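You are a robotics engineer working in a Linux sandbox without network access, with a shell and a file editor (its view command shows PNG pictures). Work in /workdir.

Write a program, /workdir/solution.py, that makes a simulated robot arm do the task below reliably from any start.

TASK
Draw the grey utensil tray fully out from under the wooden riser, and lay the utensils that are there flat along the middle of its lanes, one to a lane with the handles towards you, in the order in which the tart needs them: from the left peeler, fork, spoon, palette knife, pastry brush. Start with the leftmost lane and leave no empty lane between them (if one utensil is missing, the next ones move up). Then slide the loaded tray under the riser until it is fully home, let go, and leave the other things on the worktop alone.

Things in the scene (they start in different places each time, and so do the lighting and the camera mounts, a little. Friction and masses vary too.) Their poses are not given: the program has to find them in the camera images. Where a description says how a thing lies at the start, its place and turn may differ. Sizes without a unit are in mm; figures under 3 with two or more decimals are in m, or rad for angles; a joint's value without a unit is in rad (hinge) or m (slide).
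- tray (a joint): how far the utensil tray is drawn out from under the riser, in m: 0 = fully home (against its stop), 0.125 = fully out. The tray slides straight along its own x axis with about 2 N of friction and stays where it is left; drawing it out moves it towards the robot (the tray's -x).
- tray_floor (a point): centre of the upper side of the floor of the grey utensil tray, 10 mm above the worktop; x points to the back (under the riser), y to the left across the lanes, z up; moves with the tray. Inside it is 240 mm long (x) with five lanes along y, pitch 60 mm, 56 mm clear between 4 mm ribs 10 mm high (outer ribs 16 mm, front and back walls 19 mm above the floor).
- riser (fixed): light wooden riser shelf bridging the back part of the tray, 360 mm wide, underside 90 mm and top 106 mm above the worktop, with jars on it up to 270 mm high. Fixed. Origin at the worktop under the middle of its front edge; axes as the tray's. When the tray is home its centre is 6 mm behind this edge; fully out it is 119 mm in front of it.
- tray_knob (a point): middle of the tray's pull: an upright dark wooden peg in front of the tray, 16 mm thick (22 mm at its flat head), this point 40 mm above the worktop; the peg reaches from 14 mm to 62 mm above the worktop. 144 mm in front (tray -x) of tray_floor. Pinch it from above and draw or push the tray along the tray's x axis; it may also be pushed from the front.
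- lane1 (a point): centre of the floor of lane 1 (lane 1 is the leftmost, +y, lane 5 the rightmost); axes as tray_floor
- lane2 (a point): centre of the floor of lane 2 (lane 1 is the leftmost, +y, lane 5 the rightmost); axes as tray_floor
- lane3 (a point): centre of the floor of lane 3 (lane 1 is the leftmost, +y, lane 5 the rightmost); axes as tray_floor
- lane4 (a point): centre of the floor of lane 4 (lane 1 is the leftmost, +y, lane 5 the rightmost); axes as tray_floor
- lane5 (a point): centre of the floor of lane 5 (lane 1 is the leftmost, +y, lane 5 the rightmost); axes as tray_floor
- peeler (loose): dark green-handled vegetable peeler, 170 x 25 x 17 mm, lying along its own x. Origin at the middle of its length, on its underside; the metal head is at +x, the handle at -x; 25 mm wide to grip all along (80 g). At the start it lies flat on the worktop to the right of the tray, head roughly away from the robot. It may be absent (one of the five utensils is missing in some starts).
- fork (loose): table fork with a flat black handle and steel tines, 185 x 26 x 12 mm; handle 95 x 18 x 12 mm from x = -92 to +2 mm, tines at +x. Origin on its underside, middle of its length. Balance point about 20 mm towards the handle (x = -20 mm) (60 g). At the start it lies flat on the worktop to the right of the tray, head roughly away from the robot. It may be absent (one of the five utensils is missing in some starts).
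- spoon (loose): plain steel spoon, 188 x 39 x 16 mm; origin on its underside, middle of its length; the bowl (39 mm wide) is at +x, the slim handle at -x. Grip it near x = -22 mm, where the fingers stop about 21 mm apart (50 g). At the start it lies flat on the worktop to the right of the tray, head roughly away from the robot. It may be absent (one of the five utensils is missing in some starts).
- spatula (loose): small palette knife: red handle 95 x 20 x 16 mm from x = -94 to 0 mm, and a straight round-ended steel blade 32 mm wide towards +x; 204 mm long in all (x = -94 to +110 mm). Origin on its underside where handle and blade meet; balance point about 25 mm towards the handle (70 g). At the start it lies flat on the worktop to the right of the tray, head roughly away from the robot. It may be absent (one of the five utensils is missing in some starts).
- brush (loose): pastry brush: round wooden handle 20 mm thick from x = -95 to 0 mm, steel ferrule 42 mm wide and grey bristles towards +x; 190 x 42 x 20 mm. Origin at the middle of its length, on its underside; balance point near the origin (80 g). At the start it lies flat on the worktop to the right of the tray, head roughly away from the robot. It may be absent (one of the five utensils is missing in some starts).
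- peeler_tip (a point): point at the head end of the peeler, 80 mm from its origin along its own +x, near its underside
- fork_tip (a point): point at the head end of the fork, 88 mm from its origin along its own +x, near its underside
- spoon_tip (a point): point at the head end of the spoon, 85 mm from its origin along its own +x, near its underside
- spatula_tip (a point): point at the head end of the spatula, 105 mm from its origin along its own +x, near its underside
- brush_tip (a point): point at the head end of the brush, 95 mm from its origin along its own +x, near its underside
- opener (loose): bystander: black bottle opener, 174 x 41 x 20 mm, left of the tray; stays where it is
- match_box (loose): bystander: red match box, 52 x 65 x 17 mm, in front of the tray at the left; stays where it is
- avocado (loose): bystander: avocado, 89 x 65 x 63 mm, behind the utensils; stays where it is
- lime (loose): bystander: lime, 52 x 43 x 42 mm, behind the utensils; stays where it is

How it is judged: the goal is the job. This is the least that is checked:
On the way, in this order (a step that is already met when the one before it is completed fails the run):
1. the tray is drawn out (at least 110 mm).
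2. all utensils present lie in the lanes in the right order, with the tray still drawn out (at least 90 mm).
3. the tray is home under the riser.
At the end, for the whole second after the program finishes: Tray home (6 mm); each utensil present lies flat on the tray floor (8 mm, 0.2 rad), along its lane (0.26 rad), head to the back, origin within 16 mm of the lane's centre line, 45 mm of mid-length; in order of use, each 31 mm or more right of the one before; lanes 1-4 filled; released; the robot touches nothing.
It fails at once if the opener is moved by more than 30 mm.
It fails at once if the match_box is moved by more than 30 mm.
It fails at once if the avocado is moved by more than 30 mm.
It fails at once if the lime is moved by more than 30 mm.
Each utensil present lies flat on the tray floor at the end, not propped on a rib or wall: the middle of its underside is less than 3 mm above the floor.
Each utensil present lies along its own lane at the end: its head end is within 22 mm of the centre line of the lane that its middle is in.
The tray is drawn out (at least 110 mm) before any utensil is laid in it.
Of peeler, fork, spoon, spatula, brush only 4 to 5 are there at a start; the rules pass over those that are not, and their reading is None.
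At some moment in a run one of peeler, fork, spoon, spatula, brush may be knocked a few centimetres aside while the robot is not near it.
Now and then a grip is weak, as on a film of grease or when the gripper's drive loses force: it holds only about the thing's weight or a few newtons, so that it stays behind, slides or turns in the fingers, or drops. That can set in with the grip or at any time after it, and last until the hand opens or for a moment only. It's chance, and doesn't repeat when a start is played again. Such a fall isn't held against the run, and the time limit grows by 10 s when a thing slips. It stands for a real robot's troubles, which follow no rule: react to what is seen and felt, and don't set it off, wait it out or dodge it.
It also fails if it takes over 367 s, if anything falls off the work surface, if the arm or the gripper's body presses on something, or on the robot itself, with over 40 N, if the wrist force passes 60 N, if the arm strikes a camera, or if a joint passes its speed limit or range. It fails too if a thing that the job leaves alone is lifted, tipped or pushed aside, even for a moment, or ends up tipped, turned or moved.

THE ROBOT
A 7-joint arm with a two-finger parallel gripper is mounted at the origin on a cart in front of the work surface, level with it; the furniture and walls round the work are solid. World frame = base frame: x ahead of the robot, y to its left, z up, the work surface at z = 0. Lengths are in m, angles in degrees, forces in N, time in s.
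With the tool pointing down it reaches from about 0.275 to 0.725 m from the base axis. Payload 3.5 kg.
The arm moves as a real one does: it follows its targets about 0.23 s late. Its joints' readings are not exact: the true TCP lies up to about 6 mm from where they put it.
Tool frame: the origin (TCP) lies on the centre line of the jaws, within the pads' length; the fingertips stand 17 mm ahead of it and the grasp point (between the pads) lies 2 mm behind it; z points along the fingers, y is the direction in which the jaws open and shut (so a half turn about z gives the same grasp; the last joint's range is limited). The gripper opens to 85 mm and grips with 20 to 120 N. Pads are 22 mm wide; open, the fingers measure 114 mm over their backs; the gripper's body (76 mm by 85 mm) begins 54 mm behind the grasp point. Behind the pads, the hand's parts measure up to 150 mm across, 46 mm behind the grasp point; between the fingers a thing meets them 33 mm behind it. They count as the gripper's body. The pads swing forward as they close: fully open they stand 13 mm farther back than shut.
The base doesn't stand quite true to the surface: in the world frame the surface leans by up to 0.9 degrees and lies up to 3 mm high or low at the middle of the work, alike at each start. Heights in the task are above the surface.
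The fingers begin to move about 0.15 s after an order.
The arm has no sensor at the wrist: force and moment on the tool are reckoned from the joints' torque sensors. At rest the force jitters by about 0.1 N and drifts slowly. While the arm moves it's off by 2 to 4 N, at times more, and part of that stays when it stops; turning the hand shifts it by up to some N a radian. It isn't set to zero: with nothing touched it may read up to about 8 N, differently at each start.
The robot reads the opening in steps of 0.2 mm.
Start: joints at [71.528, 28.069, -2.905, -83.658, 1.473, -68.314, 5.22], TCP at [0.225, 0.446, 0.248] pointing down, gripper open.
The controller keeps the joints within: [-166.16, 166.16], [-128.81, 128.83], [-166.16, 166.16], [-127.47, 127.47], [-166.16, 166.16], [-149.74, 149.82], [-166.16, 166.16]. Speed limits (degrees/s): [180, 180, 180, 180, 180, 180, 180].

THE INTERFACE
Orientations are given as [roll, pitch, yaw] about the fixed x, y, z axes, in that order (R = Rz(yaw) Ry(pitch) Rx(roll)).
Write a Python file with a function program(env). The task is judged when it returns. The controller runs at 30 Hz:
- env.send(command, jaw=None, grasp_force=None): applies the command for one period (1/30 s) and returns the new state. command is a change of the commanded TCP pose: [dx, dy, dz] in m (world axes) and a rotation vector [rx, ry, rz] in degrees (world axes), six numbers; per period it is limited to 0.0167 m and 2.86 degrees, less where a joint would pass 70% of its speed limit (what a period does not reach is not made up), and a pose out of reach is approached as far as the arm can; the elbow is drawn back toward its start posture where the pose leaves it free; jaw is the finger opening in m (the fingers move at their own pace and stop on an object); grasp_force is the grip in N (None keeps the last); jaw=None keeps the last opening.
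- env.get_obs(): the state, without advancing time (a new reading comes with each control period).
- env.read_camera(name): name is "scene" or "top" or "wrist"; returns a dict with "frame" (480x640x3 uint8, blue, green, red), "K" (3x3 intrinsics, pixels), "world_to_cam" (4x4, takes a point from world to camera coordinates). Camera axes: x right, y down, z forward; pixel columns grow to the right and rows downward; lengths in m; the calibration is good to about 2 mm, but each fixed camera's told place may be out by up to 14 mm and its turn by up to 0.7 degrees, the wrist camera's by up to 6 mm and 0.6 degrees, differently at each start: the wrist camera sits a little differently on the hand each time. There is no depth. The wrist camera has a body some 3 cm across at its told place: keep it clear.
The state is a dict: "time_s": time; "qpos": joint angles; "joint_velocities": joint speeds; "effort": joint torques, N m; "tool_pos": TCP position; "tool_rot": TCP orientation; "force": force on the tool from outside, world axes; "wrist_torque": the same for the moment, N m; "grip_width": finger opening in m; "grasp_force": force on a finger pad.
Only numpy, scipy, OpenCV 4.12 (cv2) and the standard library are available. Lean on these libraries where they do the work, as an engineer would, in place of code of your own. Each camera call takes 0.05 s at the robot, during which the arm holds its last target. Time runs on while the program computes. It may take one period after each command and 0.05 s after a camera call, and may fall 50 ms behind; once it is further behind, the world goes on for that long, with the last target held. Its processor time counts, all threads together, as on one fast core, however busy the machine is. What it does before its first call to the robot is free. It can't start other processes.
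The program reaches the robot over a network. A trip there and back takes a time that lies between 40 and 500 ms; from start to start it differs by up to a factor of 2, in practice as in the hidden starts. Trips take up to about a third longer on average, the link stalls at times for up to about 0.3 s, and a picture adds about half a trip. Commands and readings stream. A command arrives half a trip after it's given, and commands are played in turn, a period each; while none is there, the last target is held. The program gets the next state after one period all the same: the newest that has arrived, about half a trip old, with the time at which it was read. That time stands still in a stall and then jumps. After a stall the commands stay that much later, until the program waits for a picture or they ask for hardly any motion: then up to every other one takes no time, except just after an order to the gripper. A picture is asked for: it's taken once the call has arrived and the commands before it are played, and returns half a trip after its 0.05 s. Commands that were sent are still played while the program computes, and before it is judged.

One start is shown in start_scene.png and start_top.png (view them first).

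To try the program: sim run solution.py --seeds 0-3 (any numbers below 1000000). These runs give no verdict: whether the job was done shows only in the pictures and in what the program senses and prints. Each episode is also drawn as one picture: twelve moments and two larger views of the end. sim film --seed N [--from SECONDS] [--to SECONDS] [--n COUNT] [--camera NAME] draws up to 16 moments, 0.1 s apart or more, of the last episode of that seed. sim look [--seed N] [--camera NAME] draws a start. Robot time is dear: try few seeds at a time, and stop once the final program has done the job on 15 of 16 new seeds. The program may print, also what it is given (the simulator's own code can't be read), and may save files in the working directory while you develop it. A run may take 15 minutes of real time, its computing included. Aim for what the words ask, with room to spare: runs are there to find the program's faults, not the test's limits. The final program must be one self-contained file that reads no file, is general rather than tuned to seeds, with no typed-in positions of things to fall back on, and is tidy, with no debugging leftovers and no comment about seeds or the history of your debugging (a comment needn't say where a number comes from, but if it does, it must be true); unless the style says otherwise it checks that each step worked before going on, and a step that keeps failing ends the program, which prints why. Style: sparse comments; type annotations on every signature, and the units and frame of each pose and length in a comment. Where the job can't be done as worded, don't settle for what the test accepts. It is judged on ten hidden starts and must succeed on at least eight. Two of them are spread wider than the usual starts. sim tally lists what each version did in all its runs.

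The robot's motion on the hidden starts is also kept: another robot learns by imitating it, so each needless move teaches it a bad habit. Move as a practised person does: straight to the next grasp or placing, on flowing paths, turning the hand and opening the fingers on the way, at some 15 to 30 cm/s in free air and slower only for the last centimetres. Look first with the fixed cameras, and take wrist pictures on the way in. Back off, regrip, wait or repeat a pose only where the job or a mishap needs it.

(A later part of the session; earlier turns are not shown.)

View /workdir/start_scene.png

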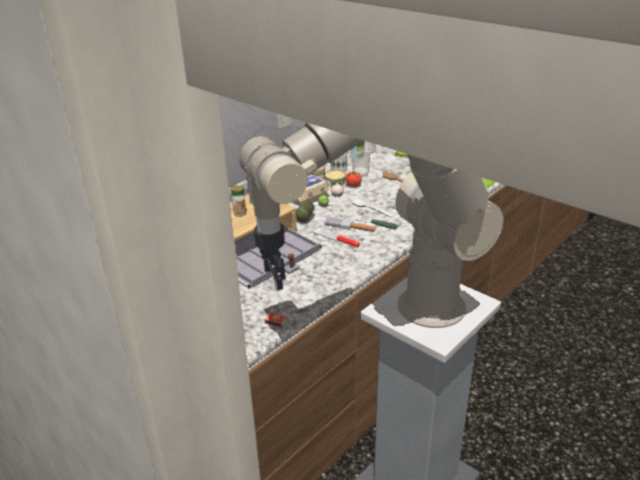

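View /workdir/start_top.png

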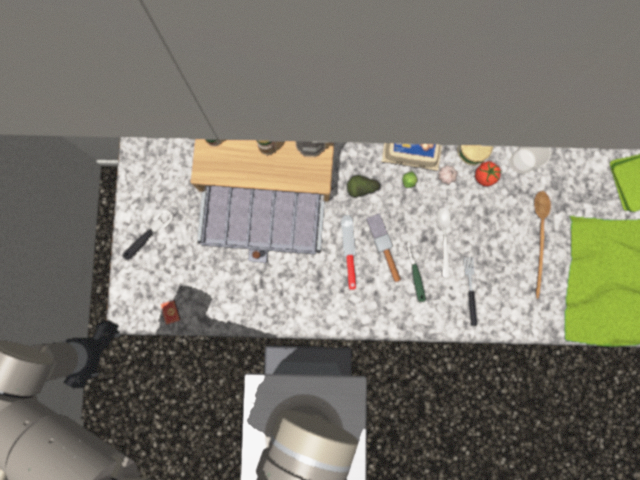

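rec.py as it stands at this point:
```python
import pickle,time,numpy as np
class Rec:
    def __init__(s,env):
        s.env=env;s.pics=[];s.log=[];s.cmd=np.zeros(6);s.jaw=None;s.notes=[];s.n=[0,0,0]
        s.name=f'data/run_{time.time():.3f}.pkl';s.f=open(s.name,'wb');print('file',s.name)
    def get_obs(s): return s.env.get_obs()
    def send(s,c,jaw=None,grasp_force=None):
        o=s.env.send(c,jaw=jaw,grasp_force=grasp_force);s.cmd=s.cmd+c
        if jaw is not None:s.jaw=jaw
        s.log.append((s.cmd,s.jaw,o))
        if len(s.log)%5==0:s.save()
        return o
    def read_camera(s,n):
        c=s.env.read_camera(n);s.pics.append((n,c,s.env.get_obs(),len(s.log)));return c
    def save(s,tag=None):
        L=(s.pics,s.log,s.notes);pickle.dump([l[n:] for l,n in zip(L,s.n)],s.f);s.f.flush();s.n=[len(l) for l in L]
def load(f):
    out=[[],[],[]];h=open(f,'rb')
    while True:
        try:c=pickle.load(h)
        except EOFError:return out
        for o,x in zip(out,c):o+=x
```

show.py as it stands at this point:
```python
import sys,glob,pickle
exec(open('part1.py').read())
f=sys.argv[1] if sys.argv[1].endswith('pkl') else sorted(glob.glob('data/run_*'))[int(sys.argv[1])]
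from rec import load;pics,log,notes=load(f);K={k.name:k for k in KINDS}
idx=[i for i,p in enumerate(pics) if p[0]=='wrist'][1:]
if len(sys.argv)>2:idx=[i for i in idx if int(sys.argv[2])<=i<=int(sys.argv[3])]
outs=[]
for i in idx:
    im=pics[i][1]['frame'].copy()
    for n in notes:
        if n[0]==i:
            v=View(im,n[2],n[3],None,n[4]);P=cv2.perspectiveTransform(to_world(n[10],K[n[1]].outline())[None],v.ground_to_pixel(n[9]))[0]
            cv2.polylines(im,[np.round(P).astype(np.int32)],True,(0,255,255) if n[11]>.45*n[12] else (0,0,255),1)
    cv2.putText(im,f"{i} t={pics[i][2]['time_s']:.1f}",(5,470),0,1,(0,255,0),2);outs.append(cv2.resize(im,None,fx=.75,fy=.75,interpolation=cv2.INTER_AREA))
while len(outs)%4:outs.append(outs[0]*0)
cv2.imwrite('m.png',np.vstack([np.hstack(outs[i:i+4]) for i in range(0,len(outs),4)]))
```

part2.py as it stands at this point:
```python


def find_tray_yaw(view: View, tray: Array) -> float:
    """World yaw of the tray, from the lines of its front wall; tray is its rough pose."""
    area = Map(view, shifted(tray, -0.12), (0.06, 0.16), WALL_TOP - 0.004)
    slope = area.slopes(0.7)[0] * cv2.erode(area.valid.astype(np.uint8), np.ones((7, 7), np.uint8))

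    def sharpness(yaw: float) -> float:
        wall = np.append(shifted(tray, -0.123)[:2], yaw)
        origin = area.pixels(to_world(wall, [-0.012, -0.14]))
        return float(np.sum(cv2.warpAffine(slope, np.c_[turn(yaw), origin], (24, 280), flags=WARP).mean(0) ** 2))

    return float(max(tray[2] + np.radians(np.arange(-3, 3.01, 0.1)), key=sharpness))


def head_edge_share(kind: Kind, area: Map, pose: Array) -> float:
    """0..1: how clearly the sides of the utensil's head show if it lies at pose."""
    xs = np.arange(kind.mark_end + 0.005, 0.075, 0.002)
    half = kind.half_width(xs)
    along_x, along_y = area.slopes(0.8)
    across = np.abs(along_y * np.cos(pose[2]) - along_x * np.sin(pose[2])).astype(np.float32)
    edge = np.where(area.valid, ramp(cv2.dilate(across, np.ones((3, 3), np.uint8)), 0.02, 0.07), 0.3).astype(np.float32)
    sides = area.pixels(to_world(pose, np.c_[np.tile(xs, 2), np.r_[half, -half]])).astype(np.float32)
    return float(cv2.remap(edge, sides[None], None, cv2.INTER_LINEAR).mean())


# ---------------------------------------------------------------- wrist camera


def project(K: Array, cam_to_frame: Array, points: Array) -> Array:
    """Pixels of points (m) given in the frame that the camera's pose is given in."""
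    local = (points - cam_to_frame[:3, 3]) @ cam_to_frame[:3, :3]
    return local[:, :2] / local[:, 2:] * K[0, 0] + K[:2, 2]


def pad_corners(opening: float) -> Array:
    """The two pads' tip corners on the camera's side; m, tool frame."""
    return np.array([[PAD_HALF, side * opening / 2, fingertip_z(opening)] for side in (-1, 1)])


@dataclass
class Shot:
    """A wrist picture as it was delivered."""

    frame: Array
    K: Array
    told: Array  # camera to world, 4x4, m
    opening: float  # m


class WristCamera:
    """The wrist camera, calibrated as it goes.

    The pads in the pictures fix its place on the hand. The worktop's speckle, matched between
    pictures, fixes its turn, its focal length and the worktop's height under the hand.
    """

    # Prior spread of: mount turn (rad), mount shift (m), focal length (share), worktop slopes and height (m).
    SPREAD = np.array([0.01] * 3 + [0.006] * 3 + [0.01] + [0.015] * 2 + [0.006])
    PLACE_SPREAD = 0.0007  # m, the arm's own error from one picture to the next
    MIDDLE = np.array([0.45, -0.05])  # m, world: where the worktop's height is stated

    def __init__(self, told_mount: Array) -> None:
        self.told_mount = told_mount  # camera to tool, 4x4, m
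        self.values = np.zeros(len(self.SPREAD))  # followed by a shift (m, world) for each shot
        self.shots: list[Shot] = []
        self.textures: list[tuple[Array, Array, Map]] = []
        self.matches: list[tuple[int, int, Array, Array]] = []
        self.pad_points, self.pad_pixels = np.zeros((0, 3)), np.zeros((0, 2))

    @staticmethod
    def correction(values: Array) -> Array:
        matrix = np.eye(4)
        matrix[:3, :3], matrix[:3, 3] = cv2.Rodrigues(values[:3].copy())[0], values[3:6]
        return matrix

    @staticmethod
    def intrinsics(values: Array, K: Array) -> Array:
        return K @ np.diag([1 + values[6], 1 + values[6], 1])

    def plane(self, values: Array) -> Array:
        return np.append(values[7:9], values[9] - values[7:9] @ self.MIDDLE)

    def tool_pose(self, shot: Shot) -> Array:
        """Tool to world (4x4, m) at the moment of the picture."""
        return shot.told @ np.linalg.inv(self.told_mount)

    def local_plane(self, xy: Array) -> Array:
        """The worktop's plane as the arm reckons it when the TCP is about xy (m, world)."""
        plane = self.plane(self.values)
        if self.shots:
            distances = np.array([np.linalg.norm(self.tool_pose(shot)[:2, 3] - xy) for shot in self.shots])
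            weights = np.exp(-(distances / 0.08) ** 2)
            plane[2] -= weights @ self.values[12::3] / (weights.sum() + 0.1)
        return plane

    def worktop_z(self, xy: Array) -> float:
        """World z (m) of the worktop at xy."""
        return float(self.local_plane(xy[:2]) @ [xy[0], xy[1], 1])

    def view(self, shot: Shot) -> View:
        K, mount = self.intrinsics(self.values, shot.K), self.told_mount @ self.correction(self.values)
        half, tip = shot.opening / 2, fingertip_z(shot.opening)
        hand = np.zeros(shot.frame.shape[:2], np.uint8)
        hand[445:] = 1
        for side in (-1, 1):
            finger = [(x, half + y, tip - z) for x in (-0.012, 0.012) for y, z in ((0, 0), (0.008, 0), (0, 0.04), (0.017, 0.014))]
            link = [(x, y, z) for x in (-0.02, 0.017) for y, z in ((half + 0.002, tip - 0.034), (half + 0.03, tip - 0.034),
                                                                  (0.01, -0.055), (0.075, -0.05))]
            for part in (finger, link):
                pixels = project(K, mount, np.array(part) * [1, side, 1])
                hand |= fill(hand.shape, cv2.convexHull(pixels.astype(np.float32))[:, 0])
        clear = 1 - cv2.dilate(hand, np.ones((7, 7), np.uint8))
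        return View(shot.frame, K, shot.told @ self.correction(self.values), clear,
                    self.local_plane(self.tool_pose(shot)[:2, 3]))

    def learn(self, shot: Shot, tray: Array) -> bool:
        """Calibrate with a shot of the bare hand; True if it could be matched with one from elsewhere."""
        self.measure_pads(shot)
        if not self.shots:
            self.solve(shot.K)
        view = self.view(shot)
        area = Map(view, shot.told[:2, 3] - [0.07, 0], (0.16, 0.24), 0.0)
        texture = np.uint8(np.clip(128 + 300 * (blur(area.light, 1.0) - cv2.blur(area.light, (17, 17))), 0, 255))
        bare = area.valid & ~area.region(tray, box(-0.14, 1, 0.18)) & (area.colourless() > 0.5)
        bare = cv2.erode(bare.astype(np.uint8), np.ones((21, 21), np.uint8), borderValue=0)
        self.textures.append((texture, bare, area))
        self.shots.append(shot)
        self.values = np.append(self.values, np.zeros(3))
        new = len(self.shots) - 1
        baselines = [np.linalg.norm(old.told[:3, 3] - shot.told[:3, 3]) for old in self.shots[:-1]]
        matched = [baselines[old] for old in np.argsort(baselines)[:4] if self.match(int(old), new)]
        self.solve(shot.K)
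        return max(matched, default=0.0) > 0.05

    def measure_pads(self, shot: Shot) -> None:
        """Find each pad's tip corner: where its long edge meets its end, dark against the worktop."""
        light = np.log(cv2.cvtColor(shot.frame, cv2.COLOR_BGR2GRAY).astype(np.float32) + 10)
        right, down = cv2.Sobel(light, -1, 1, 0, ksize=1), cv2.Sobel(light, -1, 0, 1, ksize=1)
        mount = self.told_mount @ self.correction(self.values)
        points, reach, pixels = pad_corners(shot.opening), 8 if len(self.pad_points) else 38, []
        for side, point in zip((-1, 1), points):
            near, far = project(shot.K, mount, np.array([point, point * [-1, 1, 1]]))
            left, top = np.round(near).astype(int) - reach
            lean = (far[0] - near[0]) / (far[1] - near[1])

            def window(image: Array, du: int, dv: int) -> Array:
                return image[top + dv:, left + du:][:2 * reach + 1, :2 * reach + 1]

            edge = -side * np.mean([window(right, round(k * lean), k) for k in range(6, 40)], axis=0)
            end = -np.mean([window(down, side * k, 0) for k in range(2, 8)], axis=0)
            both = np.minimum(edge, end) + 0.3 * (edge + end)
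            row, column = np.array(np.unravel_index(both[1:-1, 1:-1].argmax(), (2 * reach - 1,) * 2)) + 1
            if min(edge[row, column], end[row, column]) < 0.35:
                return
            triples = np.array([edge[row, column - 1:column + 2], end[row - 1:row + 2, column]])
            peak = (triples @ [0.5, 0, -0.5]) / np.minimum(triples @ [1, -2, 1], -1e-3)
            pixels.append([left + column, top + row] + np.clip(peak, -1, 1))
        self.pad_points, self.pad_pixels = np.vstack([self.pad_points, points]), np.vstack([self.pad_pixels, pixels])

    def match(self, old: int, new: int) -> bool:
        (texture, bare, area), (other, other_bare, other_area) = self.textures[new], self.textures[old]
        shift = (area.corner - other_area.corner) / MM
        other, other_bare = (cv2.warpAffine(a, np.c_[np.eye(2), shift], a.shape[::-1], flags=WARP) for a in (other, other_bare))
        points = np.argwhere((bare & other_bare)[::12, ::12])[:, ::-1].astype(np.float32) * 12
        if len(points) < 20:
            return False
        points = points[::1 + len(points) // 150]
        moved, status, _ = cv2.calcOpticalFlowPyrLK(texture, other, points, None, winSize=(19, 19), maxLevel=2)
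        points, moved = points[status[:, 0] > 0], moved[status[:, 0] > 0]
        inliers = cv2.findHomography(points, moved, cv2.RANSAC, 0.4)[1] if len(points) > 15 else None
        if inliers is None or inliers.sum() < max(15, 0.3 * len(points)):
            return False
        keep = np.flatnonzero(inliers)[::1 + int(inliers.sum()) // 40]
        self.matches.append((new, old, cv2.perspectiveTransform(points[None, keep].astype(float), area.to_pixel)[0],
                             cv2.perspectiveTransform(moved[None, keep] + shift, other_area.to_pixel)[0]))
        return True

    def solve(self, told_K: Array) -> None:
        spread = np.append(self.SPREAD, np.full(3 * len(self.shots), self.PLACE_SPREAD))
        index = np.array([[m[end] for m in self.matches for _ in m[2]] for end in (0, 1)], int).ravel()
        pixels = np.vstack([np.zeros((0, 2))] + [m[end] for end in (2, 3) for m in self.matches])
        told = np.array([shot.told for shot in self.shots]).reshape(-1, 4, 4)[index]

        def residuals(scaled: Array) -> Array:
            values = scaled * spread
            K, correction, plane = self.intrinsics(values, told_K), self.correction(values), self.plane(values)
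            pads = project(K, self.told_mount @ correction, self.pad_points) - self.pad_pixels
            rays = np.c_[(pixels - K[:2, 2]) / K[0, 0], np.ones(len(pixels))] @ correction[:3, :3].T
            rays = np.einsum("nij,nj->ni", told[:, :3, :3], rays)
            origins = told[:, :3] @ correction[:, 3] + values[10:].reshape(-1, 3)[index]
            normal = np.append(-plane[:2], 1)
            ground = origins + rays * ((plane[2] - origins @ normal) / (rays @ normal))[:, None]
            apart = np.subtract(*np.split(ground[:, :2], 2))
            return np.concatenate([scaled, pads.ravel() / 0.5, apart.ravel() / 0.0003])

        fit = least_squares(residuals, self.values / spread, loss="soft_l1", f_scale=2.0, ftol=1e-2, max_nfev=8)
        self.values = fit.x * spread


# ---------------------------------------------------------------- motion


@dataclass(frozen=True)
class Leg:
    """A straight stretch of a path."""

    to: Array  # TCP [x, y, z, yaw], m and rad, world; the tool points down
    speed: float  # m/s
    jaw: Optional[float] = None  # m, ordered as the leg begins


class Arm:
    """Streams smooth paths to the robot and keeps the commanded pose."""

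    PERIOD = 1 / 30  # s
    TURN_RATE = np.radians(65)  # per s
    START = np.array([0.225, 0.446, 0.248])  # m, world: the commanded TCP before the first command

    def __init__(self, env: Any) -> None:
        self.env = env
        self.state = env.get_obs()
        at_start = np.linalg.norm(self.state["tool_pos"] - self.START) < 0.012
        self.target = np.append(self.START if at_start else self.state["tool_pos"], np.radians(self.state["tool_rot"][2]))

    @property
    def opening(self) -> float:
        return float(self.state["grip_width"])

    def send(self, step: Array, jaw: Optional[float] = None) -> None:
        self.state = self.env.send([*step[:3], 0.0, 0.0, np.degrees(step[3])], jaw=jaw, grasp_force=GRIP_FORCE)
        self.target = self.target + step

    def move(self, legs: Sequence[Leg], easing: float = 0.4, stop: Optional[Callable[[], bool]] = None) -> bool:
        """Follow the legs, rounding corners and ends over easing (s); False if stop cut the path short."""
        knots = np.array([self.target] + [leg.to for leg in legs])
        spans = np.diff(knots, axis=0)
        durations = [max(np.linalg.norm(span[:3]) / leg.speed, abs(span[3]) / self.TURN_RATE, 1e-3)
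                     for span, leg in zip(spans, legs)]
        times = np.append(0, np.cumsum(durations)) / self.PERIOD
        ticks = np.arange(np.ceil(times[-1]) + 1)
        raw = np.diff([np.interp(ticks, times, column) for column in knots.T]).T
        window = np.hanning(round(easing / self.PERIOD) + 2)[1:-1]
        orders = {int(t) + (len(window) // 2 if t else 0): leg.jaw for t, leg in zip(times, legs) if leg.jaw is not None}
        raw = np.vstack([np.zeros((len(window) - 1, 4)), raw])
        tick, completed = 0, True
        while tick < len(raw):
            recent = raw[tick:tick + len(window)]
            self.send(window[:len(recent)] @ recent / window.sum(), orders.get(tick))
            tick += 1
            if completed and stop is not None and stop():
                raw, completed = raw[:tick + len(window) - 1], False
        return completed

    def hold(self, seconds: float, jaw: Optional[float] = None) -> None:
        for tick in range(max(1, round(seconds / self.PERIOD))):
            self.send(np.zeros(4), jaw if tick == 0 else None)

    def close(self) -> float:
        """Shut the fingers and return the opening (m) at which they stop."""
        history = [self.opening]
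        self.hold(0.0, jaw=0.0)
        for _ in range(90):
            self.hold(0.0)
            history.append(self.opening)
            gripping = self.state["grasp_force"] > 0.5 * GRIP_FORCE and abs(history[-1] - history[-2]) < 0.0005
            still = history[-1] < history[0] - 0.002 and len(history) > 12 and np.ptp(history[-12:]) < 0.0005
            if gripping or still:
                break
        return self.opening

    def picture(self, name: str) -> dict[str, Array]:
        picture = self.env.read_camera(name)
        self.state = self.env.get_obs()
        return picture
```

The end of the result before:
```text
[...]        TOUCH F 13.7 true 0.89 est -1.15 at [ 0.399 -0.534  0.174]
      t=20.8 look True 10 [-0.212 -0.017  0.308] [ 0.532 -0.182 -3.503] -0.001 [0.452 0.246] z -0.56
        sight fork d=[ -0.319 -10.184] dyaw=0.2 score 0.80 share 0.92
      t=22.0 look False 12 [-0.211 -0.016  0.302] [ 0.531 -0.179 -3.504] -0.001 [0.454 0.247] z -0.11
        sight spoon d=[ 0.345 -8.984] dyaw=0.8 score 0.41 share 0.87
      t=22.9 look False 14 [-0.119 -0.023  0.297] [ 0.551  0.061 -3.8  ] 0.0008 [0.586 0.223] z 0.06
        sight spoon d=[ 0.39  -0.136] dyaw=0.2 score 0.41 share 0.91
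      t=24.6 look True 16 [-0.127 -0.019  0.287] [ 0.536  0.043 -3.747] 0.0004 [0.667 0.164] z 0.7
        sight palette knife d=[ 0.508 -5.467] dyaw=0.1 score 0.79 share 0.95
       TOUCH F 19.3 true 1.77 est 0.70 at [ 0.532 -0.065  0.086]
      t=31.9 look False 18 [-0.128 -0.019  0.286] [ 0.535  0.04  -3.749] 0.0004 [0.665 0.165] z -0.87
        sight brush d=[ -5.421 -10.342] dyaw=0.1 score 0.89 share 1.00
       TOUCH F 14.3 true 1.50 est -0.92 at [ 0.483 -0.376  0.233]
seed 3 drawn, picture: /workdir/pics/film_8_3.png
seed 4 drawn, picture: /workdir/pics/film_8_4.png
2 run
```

```bash
cd /workdir; python3 show.py 0; cp m.png m0.png; python3 show.py 1
```

View /workdir/m0.png

View /workdir/m.png

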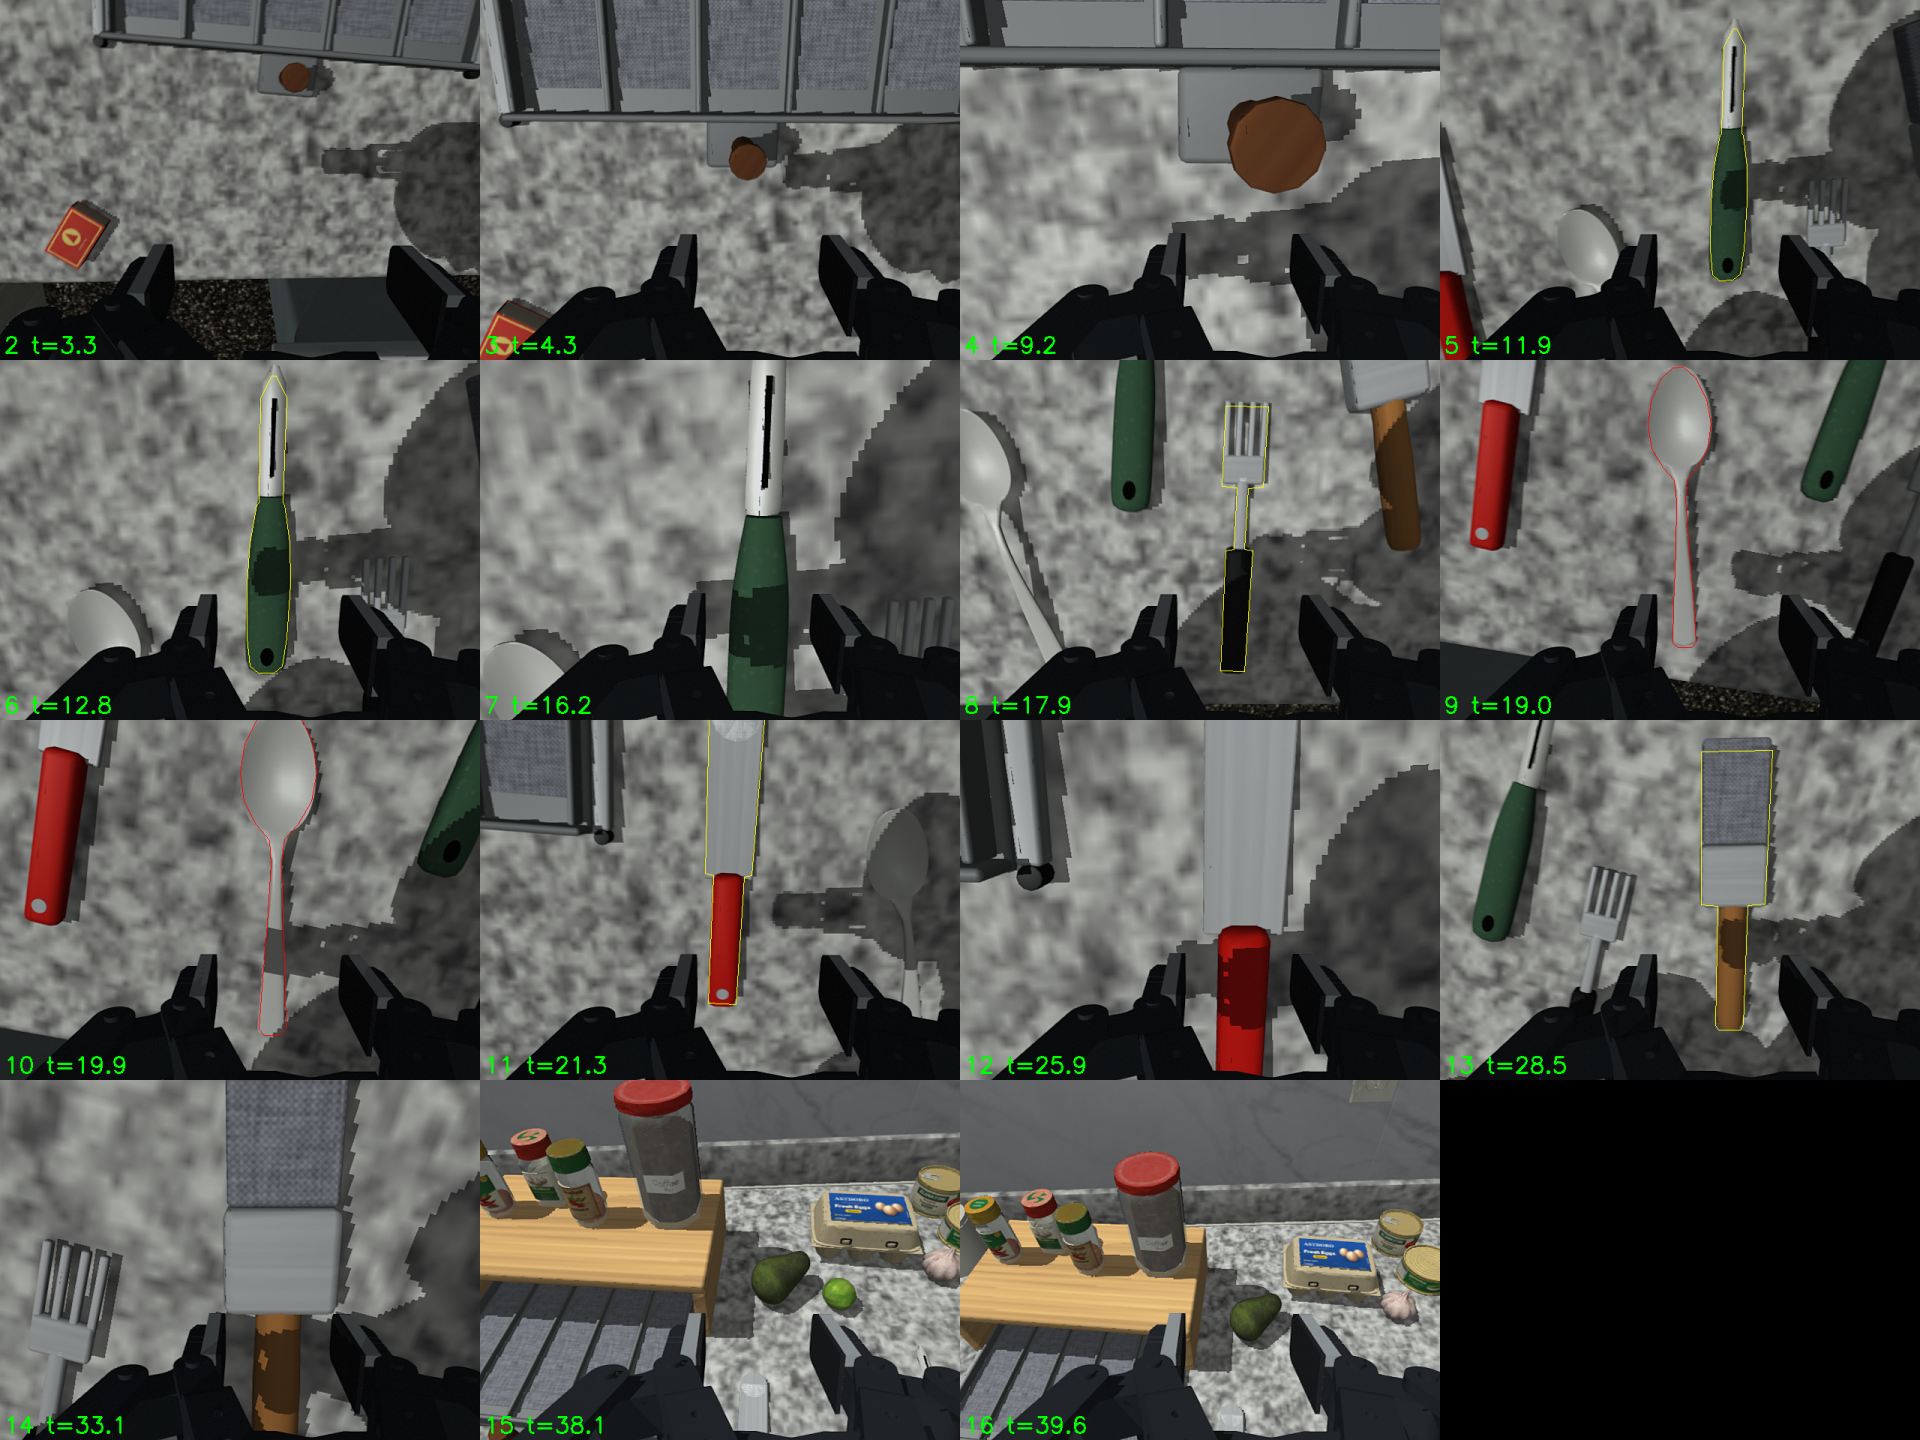

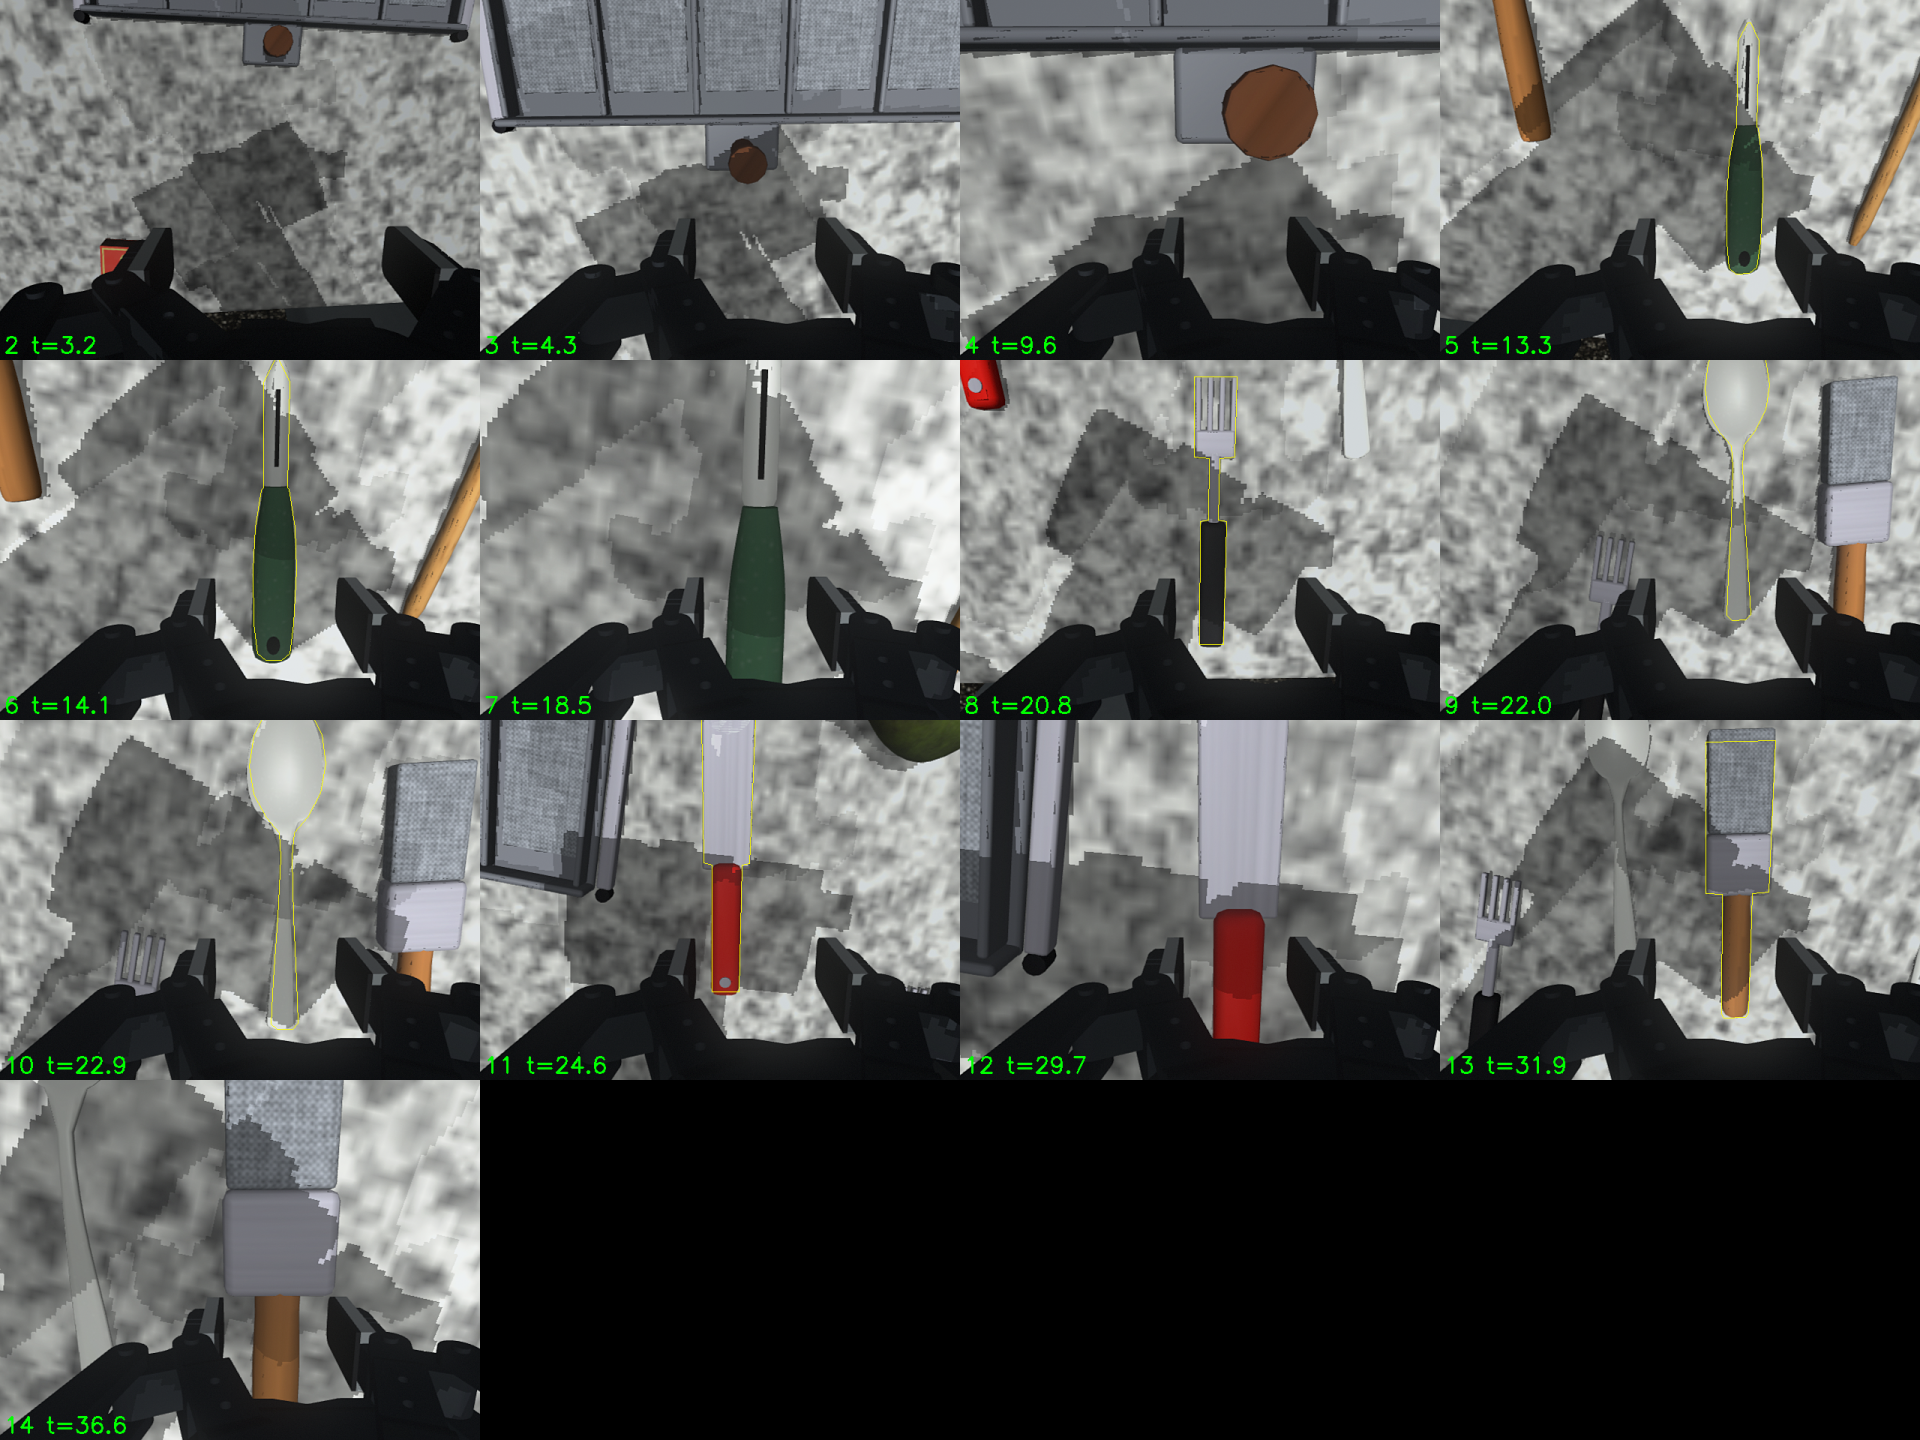

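```bash
cd /workdir; export OPENBLAS_NUM_THREADS=1; cat > t_ba.py <<'E'
import sys,glob,pickle,time,itertools
exec(open('part1.py').read()+open('part2.py').read())
from rec import load
np.set_printoptions(precision=2,suppress=True,linewidth=220)
def prep(f):
    pics,log,notes=load(f)
    o=pics[0][2];T=np.eye(4);T[:3,:3]=Rotation.from_euler('xyz',o['tool_rot'],degrees=True).as_matrix();T[:3,3]=o['tool_pos']
    W=WristCamera(np.linalg.inv(pics[0][1]['world_to_cam']@T))
    tray=[n for n in notes if n[0]>=0][0][13]
    touch=[n for n in notes if n[0]==-1];ids=[]
    for i in range(2,touch[-1][4]):
        c=pics[i][1];W.learn(Shot(c['frame'],c['K'],np.linalg.inv(c['world_to_cam']),pics[i][2]['grip_width']),tray);ids.append(i)
    W.matches=[]
    for a,b in itertools.combinations(range(len(ids)),2):W.match(a,b)
    W.textures=None
    return W,[(ids.index(t[4]-1),t[2],t[3]) for t in touch],np.array([pics[i][2]['qpos'] for i in ids])
if __name__=='__main__':
    D=[prep(f) for f in sorted(glob.glob('data/run_*'))[:3]]
    pickle.dump([(dict(mount=W.told_mount,told=np.array([s.told for s in W.shots]),K=W.shots[0].K,matches=W.matches,pp=W.pad_points,px=W.pad_pixels),t,q) for W,t,q in D],open('ba.pkl','wb'))
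    for W,t,q in D:print([(m[0],m[1],len(m[2])) for m in W.matches],W.shots[0].K[0])
E
python3 t_ba.py
cat > t_ba2.py <<'E'
import pickle,numpy as np,cv2
from scipy.optimize import least_squares
from scipy.spatial.transform import Rotation as Ro
np.set_printoptions(precision=2,suppress=True,linewidth=220)
D=pickle.load(open('ba.pkl','rb'))
def solve(d,use,sp_t,sp_r,sk=1e-6,sf=.01,spp=1e-6,sx=1e-6,corr=0.001):
    M=[m for m in d['matches'] if m[0] in use and m[1] in use];n=len(d['told'])
    idx=np.array([[m[e] for m in M for _ in m[2]] for e in (0,1)],int).ravel();pix=np.vstack([m[e] for e in (2,3) for m in M])
    spread=np.array([.01]*3+[.006]*3+[sf]+[.015]*2+[.006]+[sk,spp,spp,sx])
    tool=d['told']@np.linalg.inv(d['mount']);P=tool[:,:3,3]
    C=np.exp(-((P[:,None]-P)**2).sum(2)/2/corr**2)+np.eye(n)*1e-3;Lc=np.linalg.cholesky(C)
    def un(s):
        return s[:14]*spread,Lc@s[14:].reshape(n,6)*([sp_t]*3+[sp_r]*3)
    def res(s):
        v,e=un(s);R=Ro.from_rotvec(v[:3]).as_matrix();f=d['K'][0,0]*(1+v[6]);c=d['K'][:2,2]+v[11:13]
        def rays(px):
            u=(px-c)/f;u=u*(1+v[10]*(u**2).sum(1,keepdims=True));return np.c_[u,np.ones(len(u))]
        loc=((d['pp']+[v[13],0,0]-d['mount'][:3,3])@d['mount'][:3,:3]-v[3:6])@R
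        pads=(loc[:,:2]/loc[:,2:]-rays(d['px'])[:,:2])*f
        Rw=Ro.from_rotvec(e[:,3:]).as_matrix()
        O=P+e[:,:3]+np.einsum('nij,nj->ni',Rw,d['told'][:,:3]@np.r_[v[3:6],1]-P)
        r=np.einsum('nij,nj->ni',(Rw@d['told'][:,:3,:3]@R)[idx],rays(pix));o=O[idx]
        nn=np.r_[-v[7:9],1];g=o+r*((v[9]-(o-[.45,-.05,0])@nn)/(r@nn))[:,None]
        ap=np.subtract(*np.split(g[:,:2],2));res.ap=ap
        return np.r_[s,pads.ravel()/.5,ap.ravel()/.00015]
    r=least_squares(res,np.zeros(14+6*n),loss='soft_l1',f_scale=2);res(r.x)
    v,e=un(r.x);return v,e,np.median(abs(res.ap))*1e3,P
if __name__=='__main__':
  for name,kw in (('base',dict(sp_t=.0007,sp_r=1e-6)),('rot',dict(sp_t=.001,sp_r=.002)),('rot+k',dict(sp_t=.001,sp_r=.002,sk=.05)),('rot+k+pp+x',dict(sp_t=.001,sp_r=.002,sk=.05,spp=5,sx=.005)),('gp',dict(sp_t=.003,sp_r=.005,corr=.3,sk=.05,sx=.005))):
    print(name)
    for d,t,q in D:
        v,e,m,P=solve(d,range(99),**kw)
        err=[(v[9]+v[7:9]@(p[:2]-[.45,-.05])-e[i,2]-z)*1e3 for i,p,z in t]
        print('  rot',np.degrees(v[:3]),'t',v[3:6]*1e3,'f%',round(v[6]*100,2),'tilt',np.degrees(v[7:9]),'k,pp,x',v[10:]*[100,1,1,1e3],'med',round(m,3),'err',np.array(err))
        if name=='gp':print(np.c_[P*1e3,e[:,:3]*1e3,np.degrees(e[:,3:])])
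E
python3 t_ba2.py
```

```text
[(1, 0, 36), (2, 0, 24), (9, 0, 23), (2, 1, 24), (9, 1, 24), (4, 3, 36), (5, 3, 26), (6, 3, 21), (7, 3, 20), (9, 3, 31), (11, 3, 30), (5, 4, 26), (9, 4, 18), (11, 4, 32), (12, 4, 15), (7, 6, 23), (8, 6, 32), (11, 6, 35), (8, 7, 27), (9, 7, 30), (9, 8, 25), (10, 9, 33), (12, 11, 38)] [478.62   0.   318.92]
[(1, 0, 33), (2, 0, 20), (4, 3, 31), (5, 3, 25), (6, 3, 18), (5, 4, 23), (8, 7, 31), (9, 7, 17), (9, 8, 18), (10, 9, 18)] [478.62   0.   318.92]
[(1, 0, 29), (4, 3, 27), (5, 3, 27), (5, 4, 32), (10, 6, 22), (8, 7, 32), (11, 8, 15), (12, 11, 25)] [478.62   0.   318.92]
base
  rot [ 0.19 -0.16 -0.36] t [-0.19 -5.65 -1.59] f% -0.02 tilt [ 1.17 -0.11] k,pp,x [ 0. -0. -0. -0.] med 0.049 err [-2.23 -1.64 -1.71 -2.01]
  rot [0.11 0.01 0.28] t [ 0.43  0.7  -4.37] f% 0.39 tilt [0.98 0.1 ] k,pp,x [ 0. -0. -0.  0.] med 0.087 err [-0.65 -2.53 -0.71 -1.67]
  rot [-0.25  0.31 -0.07] t [-0.63 -2.99  3.64] f% -0.5 tilt [0.55 0.16] k,pp,x [-0.  0.  0. -0.] med 0.035 err [-0.07 -1.04 -1.25 -0.9 ]
rot
  rot [-0.01 -0.24 -0.37] t [ 0.01 -6.16 -1.08] f% -0.34 tilt [ 0.85 -0.07] k,pp,x [ 0.  0. -0. -0.] med 0.032 err [-1.95 -1.45 -1.46 -1.59]
  rot [-0.14 -0.03  0.26] t [ 0.54  0.02 -3.68] f% -0.04 tilt [0.68 0.02] k,pp,x [-0. -0. -0.  0.] med 0.07 err [-0.97 -1.85 -0.98 -1.22]
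  rot [-0.43  0.15 -0.05] t [-0.19 -3.48  3.42] f% -0.38 tilt [ 0.16 -0.13] k,pp,x [-0. -0. -0. -0.] med 0.033 err [-0.53 -0.39  0.73 -0.4 ]
rot+k
  rot [-0.02 -0.24 -0.37] t [ 0.01 -6.18 -1.03] f% -0.37 tilt [ 0.85 -0.06] k,pp,x [ 0.04  0.    0.   -0.  ] med 0.033 err [-1.95 -1.44 -1.45 -1.61]
  rot [-0.14 -0.04  0.26] t [ 0.57  0.03 -3.71] f% -0.04 tilt [0.67 0.02] k,pp,x [-0.17  0.    0.    0.  ] med 0.07 err [-1.01 -1.91 -1.05 -1.3 ]
  rot [-0.42  0.14 -0.04] t [-0.17 -3.46  3.29] f% -0.34 tilt [ 0.14 -0.16] k,pp,x [-0.44  0.   -0.   -0.  ] med 0.033 err [-0.73 -0.44  0.91 -0.41]
rot+k+pp+x
  rot [-0.01 -0.25 -0.38] t [-0.21 -5.34 -0.76] f% -0.4 tilt [ 0.84 -0.05] k,pp,x [ 0.05 -0.77 -0.17 -0.92] med 0.032 err [-1.94 -1.47 -1.45 -1.66]
  rot [-0.17 -0.06  0.26] t [ 0.03 -1.23 -4.1 ] f% -0.0 tilt [0.64 0.04] k,pp,x [-0.17 -1.9   0.17  1.27] med 0.07 err [-0.83 -1.8  -0.96 -1.22]
  rot [-0.6  -0.13 -0.  ] t [-1.   -0.02  3.9 ] f% -0.2 tilt [-0.    0.04] k,pp,x [-0.42 -5.08  1.74 -3.5 ] med 0.034 err [ 1.38  0.34  0.77 -0.08]
gp
  rot [-0.04 -0.12 -0.42] t [-0.32 -4.49 -1.71] f% 0.44 tilt [0.78 0.  ] k,pp,x [ 0.01  0.    0.   -1.79] med 0.031 err [-0.08  0.05 -0.01 -0.11]
[[ 388.57  177.23  212.69   -0.16   -4.34    1.02   -0.26    0.03    0.11]
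 [ 436.06  153.28  137.48   -0.24   -4.48    1.97   -0.23    0.08    0.01]
 [ 405.75  157.09   15.57    0.3    -4.8     1.84   -0.21    0.11   -0.02]
 [ 476.38 -285.27  111.34   -0.18    1.11    1.63    0.22    0.18   -0.04]
 [ 474.42 -301.25   73.2     0.08    0.85    2.18    0.24    0.2    -0.04]
 [ 473.3  -301.16   16.19    0.01    0.99    1.98    0.26    0.23   -0.04]
 [ 381.95 -355.34  108.86    1.22    2.17    1.38    0.24    0.19   -0.05]
 [ 365.47 -232.33  113.46    0.46    0.02    1.44    0.21    0.17   -0.05]
 [ 362.95 -214.81   76.21    0.44    0.47    2.01    0.21    0.18   -0.02]
 [ 410.45 -103.46  110.86   -0.37   -1.76    1.59    0.1     0.16    0.02]
 [ 413.45  -90.84   15.36   -0.07   -1.28    2.07    0.08    0.18   -0.  ]
 [ 463.53 -433.48  112.36    0.46    2.69    1.59    0.24    0.2    -0.05]
 [ 458.26 -453.69   16.33    0.59    2.5     1.79    0.31    0.25   -0.03]]
  rot [-0.18 -0.03  0.25] t [ 0.53  0.73 -4.24] f% 0.47 tilt [ 0.59 -0.09] k,pp,x [-0.1   0.    0.   -0.83] med 0.069 err [-0.24  0.32  0.14  0.09]
[[ 433.31  202.62  211.73    0.24   -2.48   -0.32   -0.38    0.05   -0.02]
 [ 506.53  186.04  127.48   -0.42   -2.43   -0.23   -0.33    0.07   -0.03]
 [ 470.01  189.8    16.22   -0.65   -2.57   -0.14   -0.31    0.08    0.04]
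 [ 397.79 -504.54  113.99    0.09    3.26   -0.66    0.29   -0.11   -0.08]
 [ 397.25 -529.71   73.43    0.15    3.53   -0.36    0.32   -0.11   -0.1 ]
 [ 399.09 -533.63   15.72    0.21    3.66    0.18    0.34   -0.09   -0.09]
 [ 372.12 -217.38  115.94    0.31    0.44   -0.49   -0.01    0.14   -0.08]
 [ 483.31 -273.32  113.1     0.24    0.93   -0.33    0.05    0.18   -0.  ]
 [ 499.18 -283.91   75.      0.11    1.02   -0.02    0.04    0.21    0.02]
 [ 530.89  -76.35  115.18   -0.06   -1.81   -0.35   -0.15    0.27    0.04]
 [ 532.83  -64.98   16.6    -0.82   -1.8     0.13   -0.19    0.32    0.01]
 [ 487.79 -350.27  114.32    0.25    1.87   -0.36    0.13    0.11    0.  ]
 [ 483.86 -375.61   16.33    0.06    2.33    0.44    0.14    0.14   -0.01]]
  rot [-0.33  0.3  -0.06] t [-0.6  -0.42  3.2 ] f% 0.3 tilt [ 0.48 -0.31] k,pp,x [-0.3  -0.   -0.   -2.89] med 0.032 err [-0.73  0.04  2.58  0.86]
[[ 348.53  224.    213.44    0.01   -0.61   -0.04   -0.38   -0.03    0.03]
 [ 402.33  223.42  135.36   -0.59   -0.6    -0.16   -0.42    0.01   -0.01]
 [ 373.32  226.08   15.22   -0.96   -0.64    0.24   -0.36    0.03   -0.04]
 [ 457.32  -48.72  114.43   -1.15   -0.64    0.87   -0.26   -0.06   -0.01]
 [ 459.21  -66.33   77.6    -1.28   -0.64    1.06   -0.21   -0.07   -0.02]
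 [ 458.75  -67.49   15.74   -1.45   -0.86    1.29   -0.15   -0.08   -0.05]
 [ 446.55 -474.25  112.58    0.83    2.1    -0.52    0.41   -0.13   -0.01]
 [ 426.59 -322.31  115.02    0.18    1.41    0.58    0.24   -0.11   -0.02]
 [ 421.92 -304.43   76.99    0.01    1.21    0.98    0.24   -0.13   -0.03]
 [ 440.46 -386.15  111.73    0.47    1.75    0.1     0.32   -0.13   -0.01]
 [ 436.37 -406.66   15.82    0.38    1.61    0.33    0.42   -0.16   -0.05]
 [ 515.44 -176.66  116.28   -0.98   -0.2     0.54   -0.09   -0.09   -0.01]
 [ 512.15 -165.86   16.41   -1.28   -0.52    0.78   -0.02   -0.12   -0.05]]
```

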